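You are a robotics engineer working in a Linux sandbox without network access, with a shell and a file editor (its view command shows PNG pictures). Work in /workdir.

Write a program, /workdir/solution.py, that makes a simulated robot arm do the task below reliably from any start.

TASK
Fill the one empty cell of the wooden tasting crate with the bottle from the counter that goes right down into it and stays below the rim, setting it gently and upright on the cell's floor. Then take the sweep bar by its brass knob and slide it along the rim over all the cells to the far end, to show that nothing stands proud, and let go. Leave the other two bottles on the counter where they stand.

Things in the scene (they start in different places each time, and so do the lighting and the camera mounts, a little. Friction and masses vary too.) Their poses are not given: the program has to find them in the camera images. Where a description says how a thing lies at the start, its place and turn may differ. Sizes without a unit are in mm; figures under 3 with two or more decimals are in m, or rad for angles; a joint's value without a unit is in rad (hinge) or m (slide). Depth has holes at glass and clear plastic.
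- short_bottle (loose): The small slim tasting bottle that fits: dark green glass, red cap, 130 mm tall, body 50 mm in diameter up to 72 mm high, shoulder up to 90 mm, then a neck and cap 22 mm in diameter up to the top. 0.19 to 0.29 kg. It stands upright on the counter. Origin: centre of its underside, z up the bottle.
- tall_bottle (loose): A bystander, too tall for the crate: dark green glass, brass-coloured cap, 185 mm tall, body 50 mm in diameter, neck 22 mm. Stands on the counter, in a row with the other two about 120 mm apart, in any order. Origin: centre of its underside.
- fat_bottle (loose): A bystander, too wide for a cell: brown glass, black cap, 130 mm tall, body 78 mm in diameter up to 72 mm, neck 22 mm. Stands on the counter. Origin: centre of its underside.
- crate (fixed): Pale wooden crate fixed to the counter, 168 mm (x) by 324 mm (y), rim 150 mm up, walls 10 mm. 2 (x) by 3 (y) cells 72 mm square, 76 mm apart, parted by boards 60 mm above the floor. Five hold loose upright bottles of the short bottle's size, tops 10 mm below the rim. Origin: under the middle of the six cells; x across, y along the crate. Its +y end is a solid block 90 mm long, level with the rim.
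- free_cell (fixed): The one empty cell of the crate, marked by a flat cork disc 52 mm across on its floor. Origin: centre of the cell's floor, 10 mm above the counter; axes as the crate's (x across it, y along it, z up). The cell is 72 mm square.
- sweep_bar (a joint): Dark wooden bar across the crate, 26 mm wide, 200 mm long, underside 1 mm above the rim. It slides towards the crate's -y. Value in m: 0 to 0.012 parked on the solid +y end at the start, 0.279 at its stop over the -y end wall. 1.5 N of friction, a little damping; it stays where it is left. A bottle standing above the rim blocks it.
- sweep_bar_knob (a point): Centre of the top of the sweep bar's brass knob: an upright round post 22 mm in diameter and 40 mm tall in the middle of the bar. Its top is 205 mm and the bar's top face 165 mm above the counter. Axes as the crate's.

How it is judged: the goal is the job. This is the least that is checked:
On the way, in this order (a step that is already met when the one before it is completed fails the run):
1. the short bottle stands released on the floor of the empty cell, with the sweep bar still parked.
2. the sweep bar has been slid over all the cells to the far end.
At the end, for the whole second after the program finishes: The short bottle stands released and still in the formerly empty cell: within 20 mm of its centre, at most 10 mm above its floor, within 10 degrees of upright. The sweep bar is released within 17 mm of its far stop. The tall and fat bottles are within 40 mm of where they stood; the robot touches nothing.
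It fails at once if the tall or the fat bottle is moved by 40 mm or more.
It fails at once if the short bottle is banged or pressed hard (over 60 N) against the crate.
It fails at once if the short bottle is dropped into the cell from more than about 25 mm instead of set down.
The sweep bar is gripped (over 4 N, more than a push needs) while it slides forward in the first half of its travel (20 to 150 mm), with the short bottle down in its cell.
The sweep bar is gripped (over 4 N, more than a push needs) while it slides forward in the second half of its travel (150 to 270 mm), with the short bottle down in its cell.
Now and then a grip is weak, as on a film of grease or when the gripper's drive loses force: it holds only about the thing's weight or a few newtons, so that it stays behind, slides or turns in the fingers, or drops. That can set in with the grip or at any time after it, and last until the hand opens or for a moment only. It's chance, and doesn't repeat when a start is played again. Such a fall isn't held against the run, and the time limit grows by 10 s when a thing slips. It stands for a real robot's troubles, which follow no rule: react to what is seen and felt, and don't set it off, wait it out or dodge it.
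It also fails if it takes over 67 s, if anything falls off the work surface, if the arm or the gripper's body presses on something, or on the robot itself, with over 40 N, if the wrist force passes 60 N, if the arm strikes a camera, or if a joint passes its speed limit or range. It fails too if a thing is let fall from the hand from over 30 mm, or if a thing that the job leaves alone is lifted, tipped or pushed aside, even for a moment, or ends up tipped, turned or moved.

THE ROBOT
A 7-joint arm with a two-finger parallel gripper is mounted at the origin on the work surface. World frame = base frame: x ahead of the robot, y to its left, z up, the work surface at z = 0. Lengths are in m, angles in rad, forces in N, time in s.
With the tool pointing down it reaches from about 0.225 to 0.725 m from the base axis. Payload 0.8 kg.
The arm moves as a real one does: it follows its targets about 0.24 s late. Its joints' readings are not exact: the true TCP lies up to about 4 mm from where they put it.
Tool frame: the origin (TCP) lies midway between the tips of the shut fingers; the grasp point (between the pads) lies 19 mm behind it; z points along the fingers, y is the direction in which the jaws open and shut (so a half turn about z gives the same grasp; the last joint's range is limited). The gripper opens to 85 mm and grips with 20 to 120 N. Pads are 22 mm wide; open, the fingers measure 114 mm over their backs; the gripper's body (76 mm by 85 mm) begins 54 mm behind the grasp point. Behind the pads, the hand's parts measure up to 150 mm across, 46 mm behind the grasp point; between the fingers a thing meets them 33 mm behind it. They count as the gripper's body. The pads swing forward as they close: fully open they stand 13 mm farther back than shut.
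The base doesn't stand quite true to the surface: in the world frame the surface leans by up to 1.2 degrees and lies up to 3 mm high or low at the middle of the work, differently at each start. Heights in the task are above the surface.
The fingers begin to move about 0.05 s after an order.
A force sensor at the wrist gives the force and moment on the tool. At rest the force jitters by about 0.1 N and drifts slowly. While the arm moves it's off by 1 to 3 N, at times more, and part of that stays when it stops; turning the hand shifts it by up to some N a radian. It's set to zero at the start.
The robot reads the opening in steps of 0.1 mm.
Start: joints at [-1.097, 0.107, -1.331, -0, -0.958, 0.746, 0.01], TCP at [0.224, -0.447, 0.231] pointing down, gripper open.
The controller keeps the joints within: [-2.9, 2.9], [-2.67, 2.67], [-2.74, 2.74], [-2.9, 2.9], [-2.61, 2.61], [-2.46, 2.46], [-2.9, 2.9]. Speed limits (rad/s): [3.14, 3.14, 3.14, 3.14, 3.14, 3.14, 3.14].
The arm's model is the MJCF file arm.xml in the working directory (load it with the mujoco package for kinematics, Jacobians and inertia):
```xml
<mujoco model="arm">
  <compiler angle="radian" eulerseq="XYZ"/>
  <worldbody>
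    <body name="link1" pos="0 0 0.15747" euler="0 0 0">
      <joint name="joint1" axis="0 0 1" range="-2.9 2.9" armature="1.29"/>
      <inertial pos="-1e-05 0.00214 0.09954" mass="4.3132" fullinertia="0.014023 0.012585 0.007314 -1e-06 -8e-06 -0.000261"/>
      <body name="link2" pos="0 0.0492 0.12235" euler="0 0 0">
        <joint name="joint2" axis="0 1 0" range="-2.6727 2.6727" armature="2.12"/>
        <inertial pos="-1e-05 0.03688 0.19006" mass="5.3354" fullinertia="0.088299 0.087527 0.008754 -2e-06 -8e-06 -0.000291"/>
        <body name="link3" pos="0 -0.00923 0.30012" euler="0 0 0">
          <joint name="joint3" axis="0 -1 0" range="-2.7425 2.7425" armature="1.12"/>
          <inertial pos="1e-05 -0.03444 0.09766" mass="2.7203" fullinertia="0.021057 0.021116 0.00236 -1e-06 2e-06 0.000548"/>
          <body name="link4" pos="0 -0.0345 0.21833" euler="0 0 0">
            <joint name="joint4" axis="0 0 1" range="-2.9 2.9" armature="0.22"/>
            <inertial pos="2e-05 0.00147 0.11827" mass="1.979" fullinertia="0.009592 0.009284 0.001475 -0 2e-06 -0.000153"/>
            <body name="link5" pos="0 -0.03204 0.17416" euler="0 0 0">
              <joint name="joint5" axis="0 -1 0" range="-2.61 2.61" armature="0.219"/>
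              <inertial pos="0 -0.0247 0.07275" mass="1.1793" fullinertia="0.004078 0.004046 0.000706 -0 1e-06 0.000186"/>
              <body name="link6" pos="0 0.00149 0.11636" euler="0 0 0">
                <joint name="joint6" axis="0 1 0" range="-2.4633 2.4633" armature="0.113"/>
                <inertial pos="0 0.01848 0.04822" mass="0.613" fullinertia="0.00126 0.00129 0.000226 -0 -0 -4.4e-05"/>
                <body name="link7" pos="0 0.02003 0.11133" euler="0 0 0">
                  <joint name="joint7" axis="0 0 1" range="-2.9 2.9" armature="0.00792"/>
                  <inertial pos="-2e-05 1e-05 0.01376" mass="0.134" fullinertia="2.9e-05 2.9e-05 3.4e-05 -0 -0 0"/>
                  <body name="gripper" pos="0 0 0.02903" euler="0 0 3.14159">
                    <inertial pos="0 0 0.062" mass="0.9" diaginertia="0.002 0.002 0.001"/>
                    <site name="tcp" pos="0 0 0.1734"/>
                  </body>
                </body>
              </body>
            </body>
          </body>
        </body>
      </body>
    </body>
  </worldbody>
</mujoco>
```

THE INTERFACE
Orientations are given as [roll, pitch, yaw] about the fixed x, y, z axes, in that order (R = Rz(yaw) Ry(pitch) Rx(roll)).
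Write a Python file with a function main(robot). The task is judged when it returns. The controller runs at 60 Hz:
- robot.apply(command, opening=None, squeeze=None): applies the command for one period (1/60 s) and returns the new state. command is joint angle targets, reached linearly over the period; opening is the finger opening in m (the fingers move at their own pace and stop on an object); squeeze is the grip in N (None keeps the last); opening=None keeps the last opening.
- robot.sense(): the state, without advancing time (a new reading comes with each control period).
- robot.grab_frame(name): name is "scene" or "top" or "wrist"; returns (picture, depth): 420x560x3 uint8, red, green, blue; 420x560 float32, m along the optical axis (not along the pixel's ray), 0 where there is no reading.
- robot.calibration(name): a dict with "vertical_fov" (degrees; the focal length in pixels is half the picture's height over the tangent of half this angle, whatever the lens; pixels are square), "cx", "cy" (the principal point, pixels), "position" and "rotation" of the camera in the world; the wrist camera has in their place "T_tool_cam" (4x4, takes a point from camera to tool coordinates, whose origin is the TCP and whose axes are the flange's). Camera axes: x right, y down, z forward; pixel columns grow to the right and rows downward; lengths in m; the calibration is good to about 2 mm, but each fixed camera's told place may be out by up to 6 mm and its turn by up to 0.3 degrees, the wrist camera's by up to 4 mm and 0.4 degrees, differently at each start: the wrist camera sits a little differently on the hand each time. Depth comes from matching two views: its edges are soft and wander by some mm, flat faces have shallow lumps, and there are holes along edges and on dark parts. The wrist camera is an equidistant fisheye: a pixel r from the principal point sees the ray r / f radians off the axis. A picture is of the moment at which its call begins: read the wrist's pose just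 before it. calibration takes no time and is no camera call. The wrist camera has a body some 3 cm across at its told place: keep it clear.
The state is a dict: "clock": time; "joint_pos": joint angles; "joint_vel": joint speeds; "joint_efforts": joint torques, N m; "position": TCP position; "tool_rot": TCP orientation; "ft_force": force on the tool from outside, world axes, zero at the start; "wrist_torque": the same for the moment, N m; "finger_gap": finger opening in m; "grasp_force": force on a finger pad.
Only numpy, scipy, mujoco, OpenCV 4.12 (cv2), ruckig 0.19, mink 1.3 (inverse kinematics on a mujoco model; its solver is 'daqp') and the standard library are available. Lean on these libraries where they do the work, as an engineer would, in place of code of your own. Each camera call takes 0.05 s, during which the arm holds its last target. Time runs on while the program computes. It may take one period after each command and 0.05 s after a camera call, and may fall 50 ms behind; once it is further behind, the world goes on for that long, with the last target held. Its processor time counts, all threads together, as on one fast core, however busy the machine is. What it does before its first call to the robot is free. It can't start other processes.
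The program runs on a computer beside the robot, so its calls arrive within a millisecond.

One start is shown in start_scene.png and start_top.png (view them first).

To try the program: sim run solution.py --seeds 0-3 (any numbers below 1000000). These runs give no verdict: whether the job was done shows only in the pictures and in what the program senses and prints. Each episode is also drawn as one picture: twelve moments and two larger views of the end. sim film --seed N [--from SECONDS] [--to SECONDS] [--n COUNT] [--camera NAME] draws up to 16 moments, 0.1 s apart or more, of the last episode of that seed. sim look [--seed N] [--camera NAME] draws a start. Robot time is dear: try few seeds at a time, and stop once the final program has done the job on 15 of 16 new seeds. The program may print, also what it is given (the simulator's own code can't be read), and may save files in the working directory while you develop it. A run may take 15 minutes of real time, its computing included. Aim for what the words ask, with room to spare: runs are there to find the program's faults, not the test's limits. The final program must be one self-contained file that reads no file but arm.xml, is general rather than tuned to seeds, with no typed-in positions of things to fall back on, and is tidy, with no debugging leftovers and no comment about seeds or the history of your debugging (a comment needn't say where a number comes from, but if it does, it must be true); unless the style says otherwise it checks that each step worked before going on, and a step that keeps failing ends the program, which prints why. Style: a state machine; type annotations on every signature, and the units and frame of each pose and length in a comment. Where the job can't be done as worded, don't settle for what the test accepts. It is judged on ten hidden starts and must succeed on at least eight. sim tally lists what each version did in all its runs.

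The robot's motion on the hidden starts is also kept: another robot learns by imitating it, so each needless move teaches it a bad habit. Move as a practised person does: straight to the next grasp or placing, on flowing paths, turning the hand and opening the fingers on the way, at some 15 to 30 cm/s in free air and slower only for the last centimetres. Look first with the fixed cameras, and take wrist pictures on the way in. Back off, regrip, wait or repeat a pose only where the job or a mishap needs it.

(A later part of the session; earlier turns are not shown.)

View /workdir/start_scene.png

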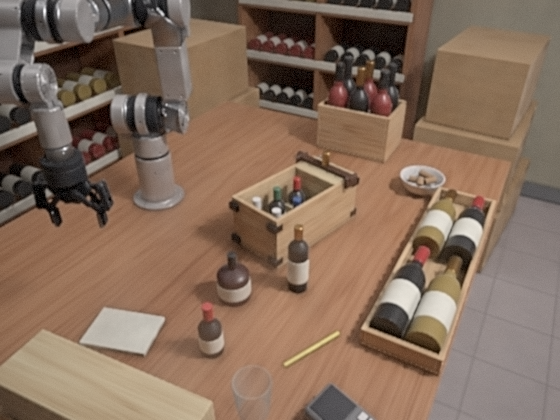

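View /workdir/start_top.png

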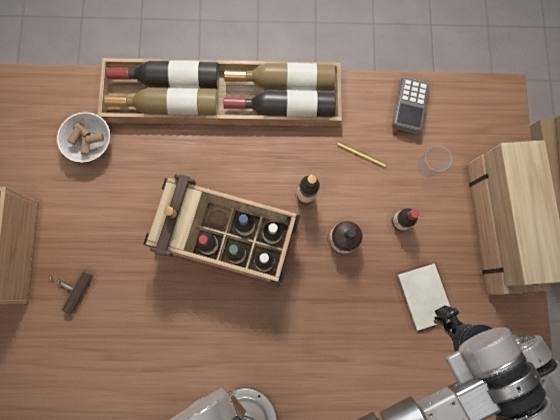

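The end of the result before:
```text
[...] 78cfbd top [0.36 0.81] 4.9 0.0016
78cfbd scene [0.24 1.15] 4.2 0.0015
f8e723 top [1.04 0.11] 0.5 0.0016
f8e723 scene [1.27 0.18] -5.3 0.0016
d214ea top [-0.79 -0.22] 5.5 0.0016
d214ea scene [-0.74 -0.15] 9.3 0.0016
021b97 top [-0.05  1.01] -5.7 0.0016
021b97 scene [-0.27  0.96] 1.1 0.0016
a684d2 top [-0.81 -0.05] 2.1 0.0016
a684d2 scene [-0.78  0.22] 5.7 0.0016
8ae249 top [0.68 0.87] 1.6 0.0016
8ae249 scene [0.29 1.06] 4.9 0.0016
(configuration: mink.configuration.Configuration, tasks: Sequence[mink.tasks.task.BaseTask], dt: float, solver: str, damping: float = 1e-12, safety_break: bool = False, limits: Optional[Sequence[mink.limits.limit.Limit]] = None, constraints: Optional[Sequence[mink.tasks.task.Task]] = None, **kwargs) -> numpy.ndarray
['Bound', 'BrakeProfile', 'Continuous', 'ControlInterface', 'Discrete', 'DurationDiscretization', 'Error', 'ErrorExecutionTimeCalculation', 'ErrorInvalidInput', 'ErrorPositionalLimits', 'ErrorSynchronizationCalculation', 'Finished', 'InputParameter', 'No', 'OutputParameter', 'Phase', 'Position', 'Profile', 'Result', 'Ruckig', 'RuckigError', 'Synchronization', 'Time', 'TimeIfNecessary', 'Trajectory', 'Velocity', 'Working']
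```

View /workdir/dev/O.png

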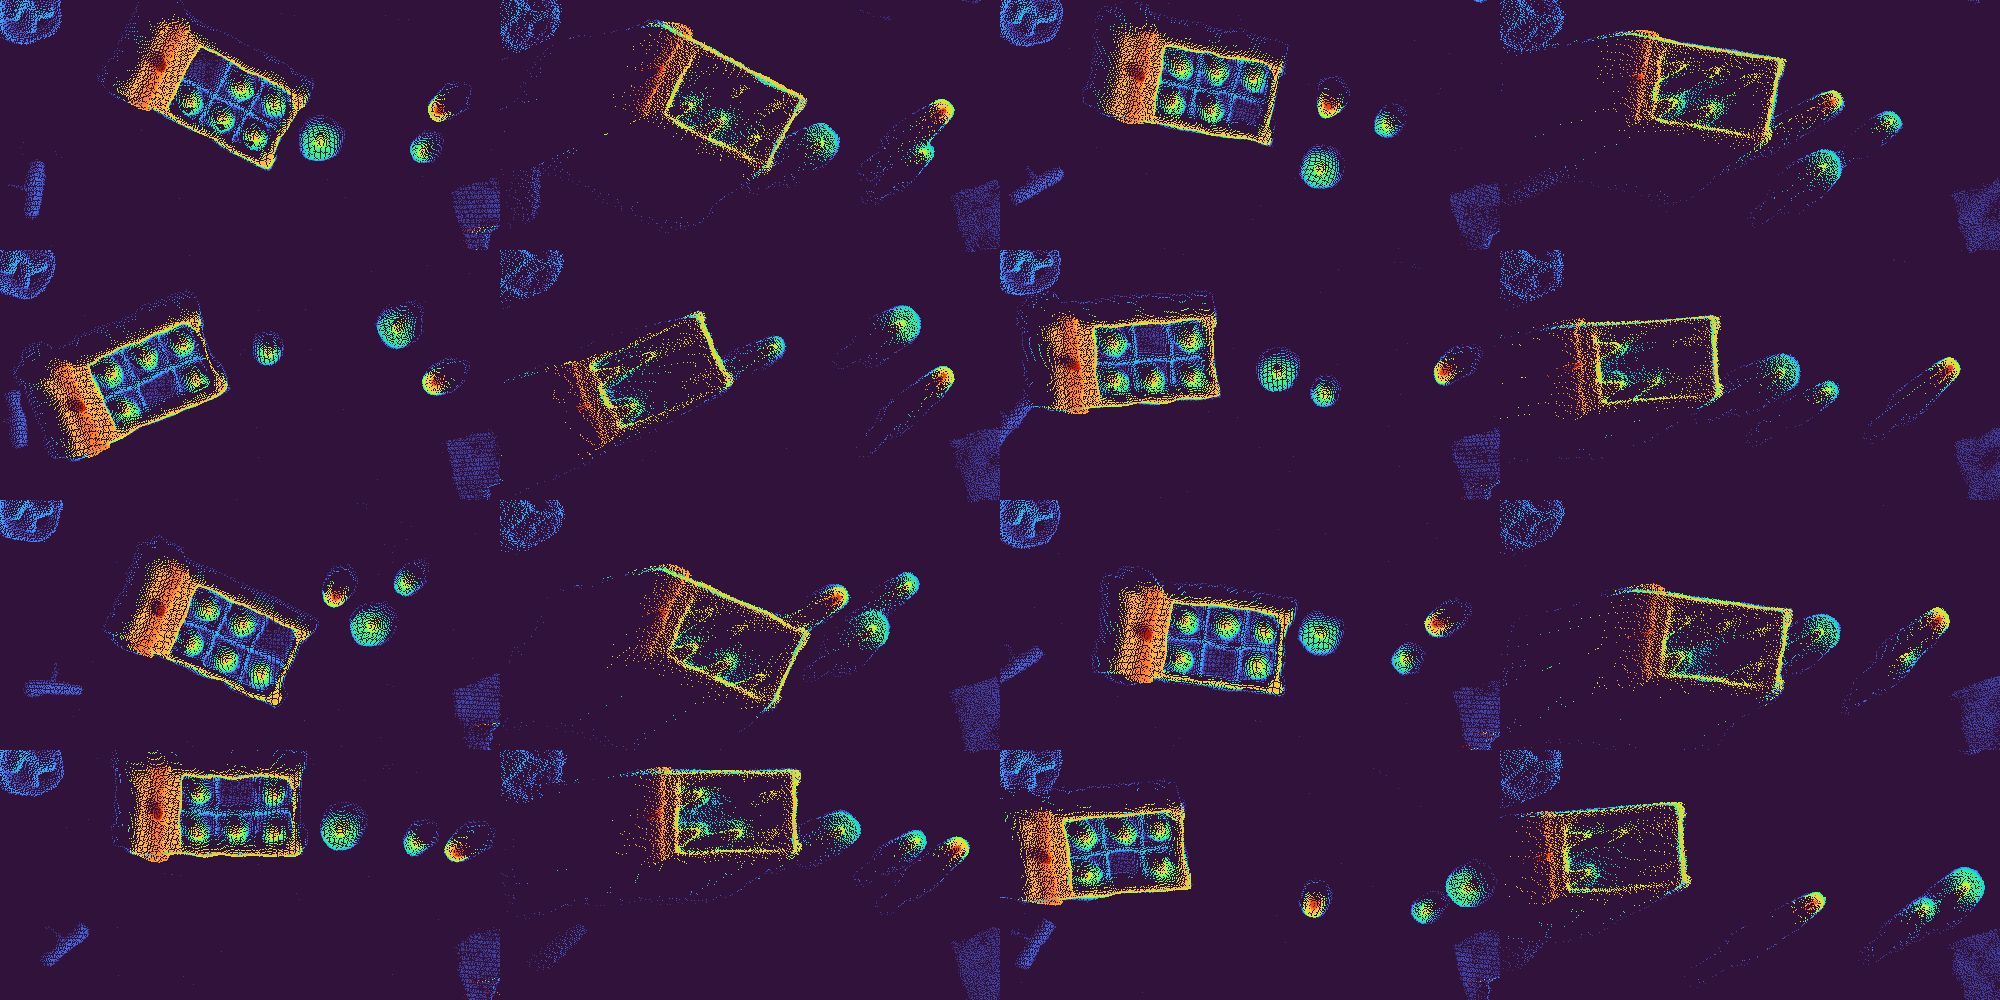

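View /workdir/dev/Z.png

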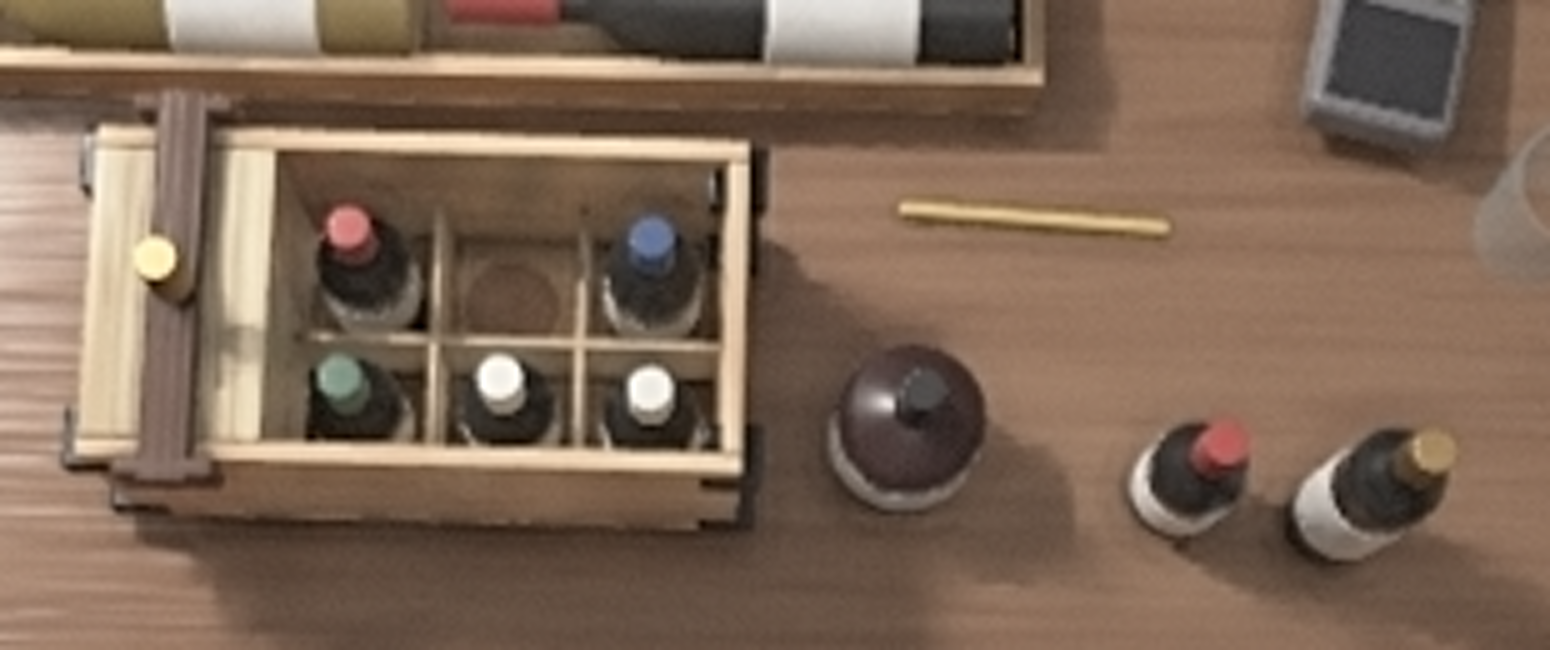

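```bash
cd /workdir; cat > dev/core.py <<'E'
from __future__ import annotations
from dataclasses import dataclass
from typing import Any, Callable
import cv2, mink, mujoco, numpy as np, ruckig
from scipy.optimize import least_squares
from scipy.spatial.transform import Rotation
cv2.setNumThreads(1)
DT=1/60
def rot(rpy): return Rotation.from_euler('xyz',rpy).as_matrix()
def rays(cal,fish):
    f=210/np.tan(np.radians(cal['vertical_fov'])/2)
    v,u=np.mgrid[:420,:560]
    x,y=(u-cal['cx'])/f,(v-cal['cy'])/f
    if fish:
        r=np.hypot(x,y)+1e-9;k=np.tan(r)/r;x,y=x*k,y*k
    return np.stack([x,y,np.ones_like(x)],-1).astype('f4')
def plane(P):
    Q=P[(np.hypot(P[:,0],P[:,1])<.75)&(P[:,0]>.15)&(abs(P[:,2])<.03)][::7]
    A=np.c_[Q[:,:2],np.ones(len(Q))];k=np.ones(len(Q),bool)
    for t in(.01,.005,.003,.003):
        c=np.linalg.lstsq(A[k],Q[k,2],rcond=None)[0];k=abs(A@c-Q[:,2])<t
    return c
def loc(P,pose):
    c,s=np.cos(pose[2]),np.sin(pose[2]);d=P[...,:2]-pose[:2]
    return np.stack([c*d[...,0]+s*d[...,1],-s*d[...,0]+c*d[...,1]],-1)
def glob(p,pose):
    c,s=np.cos(pose[2]),np.sin(pose[2]);return pose[:2]+np.array([c*p[0]-s*p[1],s*p[0]+c*p[1]])
def find_crate(P):
    g=.006;n=36
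    Q=P[(P[:,2]>.12)&(P[:,2]<.18)&(abs(P[:,0])<.9)&(abs(P[:,1])<.9)]
    im=np.zeros((301,301),'f4');ij=np.round((Q[:,:2]+.9)/g).astype(int);im[ij[:,0],ij[:,1]]=1
    G=np.stack(np.mgrid[-n:n+1,-n:n+1],-1)*g;best=(-1e9,)
    im=im[140:]
    for yaw in np.radians(np.arange(-180,180,4)):
        L=loc(G,np.array([0,0,yaw]));x,y=abs(L[...,0]),L[...,1]+.04
        outer=(x<.085)&(y>-.123)&(y<.202);inner=(x<.073)&(abs(y)<.111)
        halo=(x<.115)&(y>-.153)&(y<.232)
        T=np.where(outer&~inner,1,np.where(halo,-.5,0)).astype('f4')
        _,v,_,at=cv2.minMaxLoc(cv2.matchTemplate(im,T,cv2.TM_CCORR))
        if v>best[0]:best=(v,np.array([(at[1]+140+n)*g-.9,(at[0]+n)*g-.9,yaw]))
    p=best[1];p[:2]=glob([0,-.04],p);return p,best[0]
def survey(robot):
    out={}
    for n in('top','scene'):
        rgb,dep=robot.grab_frame(n);c=robot.calibration(n)
        P=(rays(c,0)*dep[...,None])@rot(c['rotation']).T+c['position']
        out[n]=(rgb,P,dep>0,plane(P[dep>0]))
    rgb,P,ok,c=out['top'];P=P.copy();P[...,2]-=P[...,:2]@c[:2]+c[2]
    return rgb,P,ok,c
E
cat > dev/probe.py <<'E'
exec(open('/workdir/dev/core.py').read())
import pickle
def main(robot):
    m=mujoco.MjModel.from_xml_path('arm.xml');cfg=mink.Configuration(m)
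    task=mink.FrameTask('tcp','site',1.,.3,lm_damping=1e-4);post=mink.PostureTask(m,cost=np.array([0,0,0,1e-2,0,0,0])+1e-4)
    s=robot.sense();cfg.update(s['joint_pos']);post.set_target(s['joint_pos'])
    rgb,P,ok,c=survey(robot)
    cr,v=find_crate(P[ok]);print(cr,v)
    r=rgb.astype(float);red=ok&(r[...,0]>1.7*r[...,1])&(r[...,2]>.85*r[...,1])&(P[...,2]>.09)&(P[...,2]<.14)&(abs(loc(P,cr)[...,1])>.125)&(P[...,0]<.68)&(abs(P[...,1])<.45)
    b=np.median(P[red],0);print(b,red.sum())
    log=[];pics=[];cur=np.r_[s['position'],s['tool_rot'][2]]
    def step(p,op,sq=None):
        task.set_target(mink.SE3.from_rotation_and_translation(mink.SO3.from_matrix(rot([np.pi,0,p[3]])),p[:3]))
        for _ in range(2):cfg.integrate_inplace(mink.solve_ik(cfg,[task,post],DT,'daqp',damping=1e-6),DT)
        s=robot.apply(cfg.q,op,sq);log.append((p.copy(),cfg.q.copy(),s))
    def pic():
        s=robot.sense();pics.append((s,robot.grab_frame('wrist')))
    def mv(p,T,op=None,hold=.8,sq=None,at=None):
        nonlocal cur;p=np.array(p);n=int(T*60)
        for i in range(n+int(hold*60)):
            t=min(1,(i+1)/n);step(cur+(p-cur)*t**3*(10-15*t+6*t*t),op,sq)
            if i==at:pic()
        cur=p
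    H=lambda xy,h,y:[xy[0],xy[1],h+xy[:2]@c[:2]+c[2],y]
    mv(H(b,.23,-.5),2,.06,at=105);pic()
    mv(H(b,.16,-.5),.8);pic()
    mv(H(b,.29,-.5),1,hold=0)
    mv(H(glob([.038,0],cr),.29,cr[2]),2,0.022);pic()
    mv(H(glob([0,.162],cr),.25,cr[2]),1.2,.05);pic()
    pickle.dump((log,pics,robot.calibration('wrist'),cr,b,c),open('dev/probe_%d.pkl'%(cr[0]*1000),'wb'))
E
sim run dev/probe.py --seeds 0-1; ls dev pics
```

```text
seed 0: ran (11.92 s, 0.07 s of it while the program computed)
  peaks (forces smoothed over 0.04 s; joint_speed as a share of its limit): {'wrist_N': 0.97, 'joint_speed': 0.2}
  printed:
    [ 0.54522114  0.0366821  -0.48869219] 493.9999694824219
    [ 0.45065245 -0.34192346  0.11839102] 48
seed 1: ran (11.92 s, 0.07 s of it while the program computed)
  peaks (forces smoothed over 0.04 s; joint_speed as a share of its limit): {'wrist_N': 0.97, 'joint_speed': 0.33}
  printed:
    [0.49626947 0.19145818 0.41887902] 457.0
    [ 0.54719038 -0.03869526  0.12031725] 44
seed 0 drawn, picture: /workdir/pics/film_10_0.png
seed 1 drawn, picture: /workdir/pics/film_10_1.png
2 run
dev:
H.png
O.png
S.png
T.png
W.png
Z.png
core.py
g_021b97.pkl
g_2c495f.pkl
g_78cfbd.pkl
g_8ae249.pkl
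g_a684d2.pkl
g_cabae8.pkl
g_d214ea.pkl
g_f8e723.pkl
grab.py
p1.py
probe.py
probe_496.pkl
probe_545.pkl
view.py

pics:
film_10_0.png
film_10_1.png
```

```bash
cd /workdir; cat > dev/p2.py <<'E'
exec(open('/workdir/dev/core.py').read())
import pickle
np.set_printoptions(precision=4,suppress=True,linewidth=150)
rows=[]
for f in('545','496'):
    log,pics,cal,cr,b,c=pickle.load(open(f'dev/probe_{f}.pkl','rb'))
    for i in list(range(0,260,10))+list(range(260,len(log),24)):
        p,q,s=log[i]
        if f=='545':print(round(s['clock'],2),p[:3],((s['position']-p[:3])*1e3).round(1),((s['joint_pos']-q)*1e3).round(1),s['ft_force'].round(1),round(s['finger_gap'],4))
    R=rays(cal,1);r1=[];r2=[]
    for s,(rgb,dep) in pics[1:]:
        T=cal['T_tool_cam'];P=((R*dep[...,None])@T[:3,:3].T+T[:3,3])@rot(s['tool_rot']).T+s['position']
        print('plane',np.degrees(plane(P[dep>0])[:2]),np.degrees(c[:2]),(plane(P[dep>0])-c)@np.r_[s['position'][:2],1])
        P[...,2]-=P[...,:2]@c[:2]+c[2]
        Q=P[dep>0];ij=((s['position'][:2]-Q[:,:2])/.0008+[260,280]).astype(int);k=(ij>=0).all(1)&(ij<[420,560]).all(1)&(Q[:,2]<.21)
        im=np.zeros((420,560),'f4');np.maximum.at(im,(ij[k,0],ij[k,1]),Q[k,2]+.02)
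        r1.append(rgb[...,::-1]);r2.append(cv2.applyColorMap((im/.23*255).astype('u1'),cv2.COLORMAP_TURBO))
    rows+=[np.hstack(r1),np.hstack(r2)]
cv2.imwrite('dev/O.png',np.vstack(rows))
E
python dev/p2.py
```

View /workdir/dev/O.png

```text
0.19 [ 0.2232 -0.4452  0.2264] [ 0.1 -0.1  0.1] [-0.9 13.5 14.6  1.3 -0.5 13.  -0.9] [0.1 0.  0.1] 0.0854
0.36 [ 0.2247 -0.4445  0.2265] [-1.1 -1.4 -0.2] [-4.3 11.  11.6  1.3 -0.4  8.1 -0.1] [-0.1 -0.3  0.2] 0.0686
0.53 [ 0.2324 -0.441   0.2267] [-7.9 -3.6 -0.8] [-18.4   3.5   2.3   1.2  -1.1   1.8   3.5] [-0.3 -0.1 -0.9] 0.06
0.69 [ 0.2488 -0.4336  0.2273] [-18.7  -8.3  -0.7] [-41.1  -3.   -4.3   0.3  -2.4  -2.    9.1] [-1.3  0.3 -0.2] 0.06
0.86 [ 0.2738 -0.4222  0.2281] [-30.5 -13.1  -1.5] [-65.7 -12.5 -15.7   0.2  -5.   -7.3  15. ] [-0.3 -1.3 -0.4] 0.06
1.02 [ 0.3054 -0.4079  0.2291] [-40.1 -18.2  -1.2] [-85.8 -23.5 -26.6   0.1  -8.4 -12.   21.3] [ 0.7  0.8 -0.1] 0.06
1.19 [ 0.3405 -0.392   0.2302] [-46.4 -21.2  -1.6] [-96.6 -36.4 -41.    0.2 -13.6 -18.3  27.3] [-1.2  0.  -0.4] 0.06
1.36 [ 0.3752 -0.3762  0.2314] [-47.9 -22.   -1.8] [-96.  -47.8 -53.9   0.3 -18.2 -24.2  31.9] [-2.3  2.4 -1.3] 0.06
1.52 [ 0.4057 -0.3623  0.2324] [-44.1 -20.2  -1.9] [-84.6 -52.9 -60.4   0.4 -20.6 -27.6  33.3] [-3.5  0.9  0.3] 0.06
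1.69 [ 0.4291 -0.3517  0.2331] [-35.9 -16.2  -1.9] [-65.6 -48.9 -57.1   0.5 -19.6 -26.8  30.1] [-3.4 -0.6 -0.8] 0.06
1.86 [ 0.4436 -0.3451  0.2336] [-24.7 -10.8  -1.8] [-43.3 -36.4 -43.7   0.6 -15.2 -20.9  22.5] [-2.8 -1.  -0.5] 0.06
2.08 [ 0.4498 -0.3423  0.2338] [-9.6 -4.2 -0.8] [-16.7 -14.8 -18.1   0.6  -6.5  -9.3   9.5] [-4.2 -0.4 -0.4] 0.06
2.24 [ 0.4507 -0.3419  0.2338] [-3.9 -1.9 -0.3] [-6.7 -5.6 -6.7 -0.1 -2.9 -3.7  3.6] [-4.5 -0.7 -0. ] 0.06
2.41 [ 0.4507 -0.3419  0.2338] [-1.3 -0.7 -0. ] [-2.3 -1.5 -1.7 -0.2 -1.2 -1.2  0.9] [-4.6 -0.5 -0.6] 0.06
2.58 [ 0.4507 -0.3419  0.2338] [-0.5 -0.4  0.1] [-0.9 -0.5 -0.4 -0.2 -0.6 -0.4  0.2] [-4.6 -0.7 -0.2] 0.06
2.74 [ 0.4507 -0.3419  0.2338] [-0.2 -0.2  0. ] [-0.4 -0.2 -0.  -0.2 -0.4 -0.2  0. ] [-4.6 -0.6 -0.5] 0.06
2.91 [ 0.4507 -0.3419  0.2338] [-0.1 -0.1  0. ] [-0.1 -0.   0.1 -0.2 -0.3 -0.2  0. ] [-4.5 -0.8 -0.3] 0.06
3.12 [ 0.4507 -0.3419  0.2337] [-0.1 -0.1  0.2] [-0.   0.   0.4 -0.2 -0.2  0.2 -0. ] [-4.4 -0.5 -0.5] 0.06
3.29 [ 0.4507 -0.3419  0.2249] [ 0.  -0.1  8.9] [-0.  -0.6 18.7 -0.2 -3.3 15.8 -0. ] [-4.5 -0.6 -0.4] 0.06
3.46 [ 0.4507 -0.3419  0.2015] [ 1.2 -1.  28. ] [ 0.  -5.3 54.4 -0.3 -9.8 44.5 -0. ] [-4.6 -0.2  1. ] 0.06
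3.62 [ 0.4507 -0.3419  0.1764] [ 0.3 -0.3 32.8] [  0.   -9.   61.2  -0.2 -15.2  54.7  -0. ] [-5.2 -1.  -1.2] 0.06
3.79 [ 0.4507 -0.3419  0.1645] [-0.3  0.1 20.8] [ -0.   -7.   37.7  -0.1 -10.9  36.1   0. ] [-4.7 -1.2 -0.2] 0.06
3.96 [ 0.4507 -0.3419  0.1638] [-0.5  0.3  6.1] [-0.  -1.7 11.4 -0.1 -3.4 12.6  0. ] [-5.  -0.1 -0.7] 0.06
4.12 [ 0.4507 -0.3419  0.1638] [ 0.2 -0.2  2.1] [-0.  -1.   3.3 -0.2 -0.2  3.6  0. ] [-4.5 -0.9 -0.3] 0.06
4.29 [ 0.4507 -0.3419  0.1638] [ 0.2 -0.2  0.9] [ 0.  -0.7  1.  -0.2  0.4  1.2 -0. ] [-4.6 -0.4 -0.3] 0.06
4.46 [ 0.4507 -0.3419  0.1638] [ 0.2 -0.2  0.4] [ 0.  -0.4  0.3 -0.2  0.7  0.5 -0. ] [-4.5 -0.5 -0.5] 0.06
4.62 [ 0.4507 -0.3419  0.1638] [ 0.2 -0.2  0.2] [ 0.  -0.2  0.  -0.2  0.9  0.3 -0. ] [-4.7 -0.7 -0.3] 0.06
5.08 [ 0.4507 -0.3419  0.1944] [ -1.4   1.  -29.2] [ -0.   12.2 -49.5  -0.1  13.6 -41.8  -0. ] [-4.8 -1.  -1.6] 0.06
5.47 [ 0.4507 -0.3419  0.2804] [  0.7  -0.6 -46.3] [   0.    -2.7 -103.4   -0.2   12.5  -89.    -0. ] [-4.9 -0.7 -0. ] 0.06
5.88 [ 0.4511 -0.3406  0.2938] [-0.1 -1.8 -3.1] [ -2.4  -1.9  -8.6  -0.3  -0.7 -11.6  -2.4] [-4.3 -0.8  0.3] 0.0469
6.28 [ 0.4675 -0.2944  0.2944] [-11.7 -33.6  -0.4] [-61.5  29.9  32.1  -0.6  11.3  14.3 -59.5] [-5.8 -1.   0.1] 0.022
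6.67 [ 0.5087 -0.1784  0.2959] [-24.2 -71.   -0.2] [-137.9   17.9   18.5   -0.5    8.1    8.4 -135.7] [-4.5 -1.5  0.4] 0.022
7.08 [ 0.5534 -0.0525  0.2975] [-24.9 -70.   -0.7] [-133.5  -40.7  -45.2    0.7  -19.1  -22.2 -133.3] [-4.8 -0.5  1. ] 0.022
7.47 [0.5767 0.0131 0.2983] [-12.3 -30.8  -0.8] [-54.7 -37.  -42.3   1.2 -19.5 -22.8 -57.5] [-5.1  0.6  0. ] 0.022
7.88 [0.5788 0.0188 0.2984] [-1.2 -2.4 -0.2] [-4.7 -3.1 -3.5  0.9 -3.4 -3.1 -4.6] [-4.4 -0.1  0.2] 0.022
8.28 [0.5788 0.0188 0.2984] [-0.1 -0.3  0. ] [-0.7 -0.   0.2  0.3 -1.  -0.6 -0.1] [-4.7 -0.5 -0.1] 0.022
8.72 [0.5795 0.0214 0.2978] [-0.6 -2.6  0.8] [-4.4 -2.1 -0.6  0.  -1.6 -0.5 -4.3] [-4.7 -0.6  0.1] 0.0353
9.12 [0.5967 0.0868 0.2824] [-11.5 -45.   10.6] [-72.5 -50.8 -35.8  -0.6 -26.  -11.2 -71.2] [-4.6 -1.4  0.8] 0.05
9.53 [0.6185 0.1693 0.2629] [-10.8 -41.9   8.6] [-60.3 -66.6 -62.    0.  -36.6 -29.5 -62.6] [-4.8  0.1 -0.7] 0.05
9.93 [0.6213 0.1797 0.2604] [-1.1 -3.9  0.4] [-5.3 -5.7 -5.4 -0.  -6.2 -5.1 -6. ] [-4.7 -0.2 -0.2] 0.05
10.32 [0.6213 0.1797 0.2604] [ 0.1 -0.6  0.4] [-0.9 -0.3  0.7 -0.2 -1.6 -1.  -0.1] [-4.6 -0.6 -0.1] 0.05
plane [0.3267 0.8841] [-0.0174  0.733 ] -0.00095554318313007
plane [0.3289 0.884 ] [-0.0174  0.733 ] -0.0014898015190237264
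plane [0.3056 1.0473] [-0.0174  0.733 ] -0.0013126965324630198
plane [0.2669 1.0953] [-0.0174  0.733 ] -0.00220736702720172
plane [-0.7316  0.1359] [-1.0157  0.2336] 0.00560695030270778
plane [-0.7379  0.1351] [-1.0157  0.2336] 0.005510026111133477
plane [-0.8854  0.1855] [-1.0157  0.2336] 0.0042102865823067165
plane [-0.9504  0.2255] [-1.0157  0.2336] 0.0035054018610511865
```

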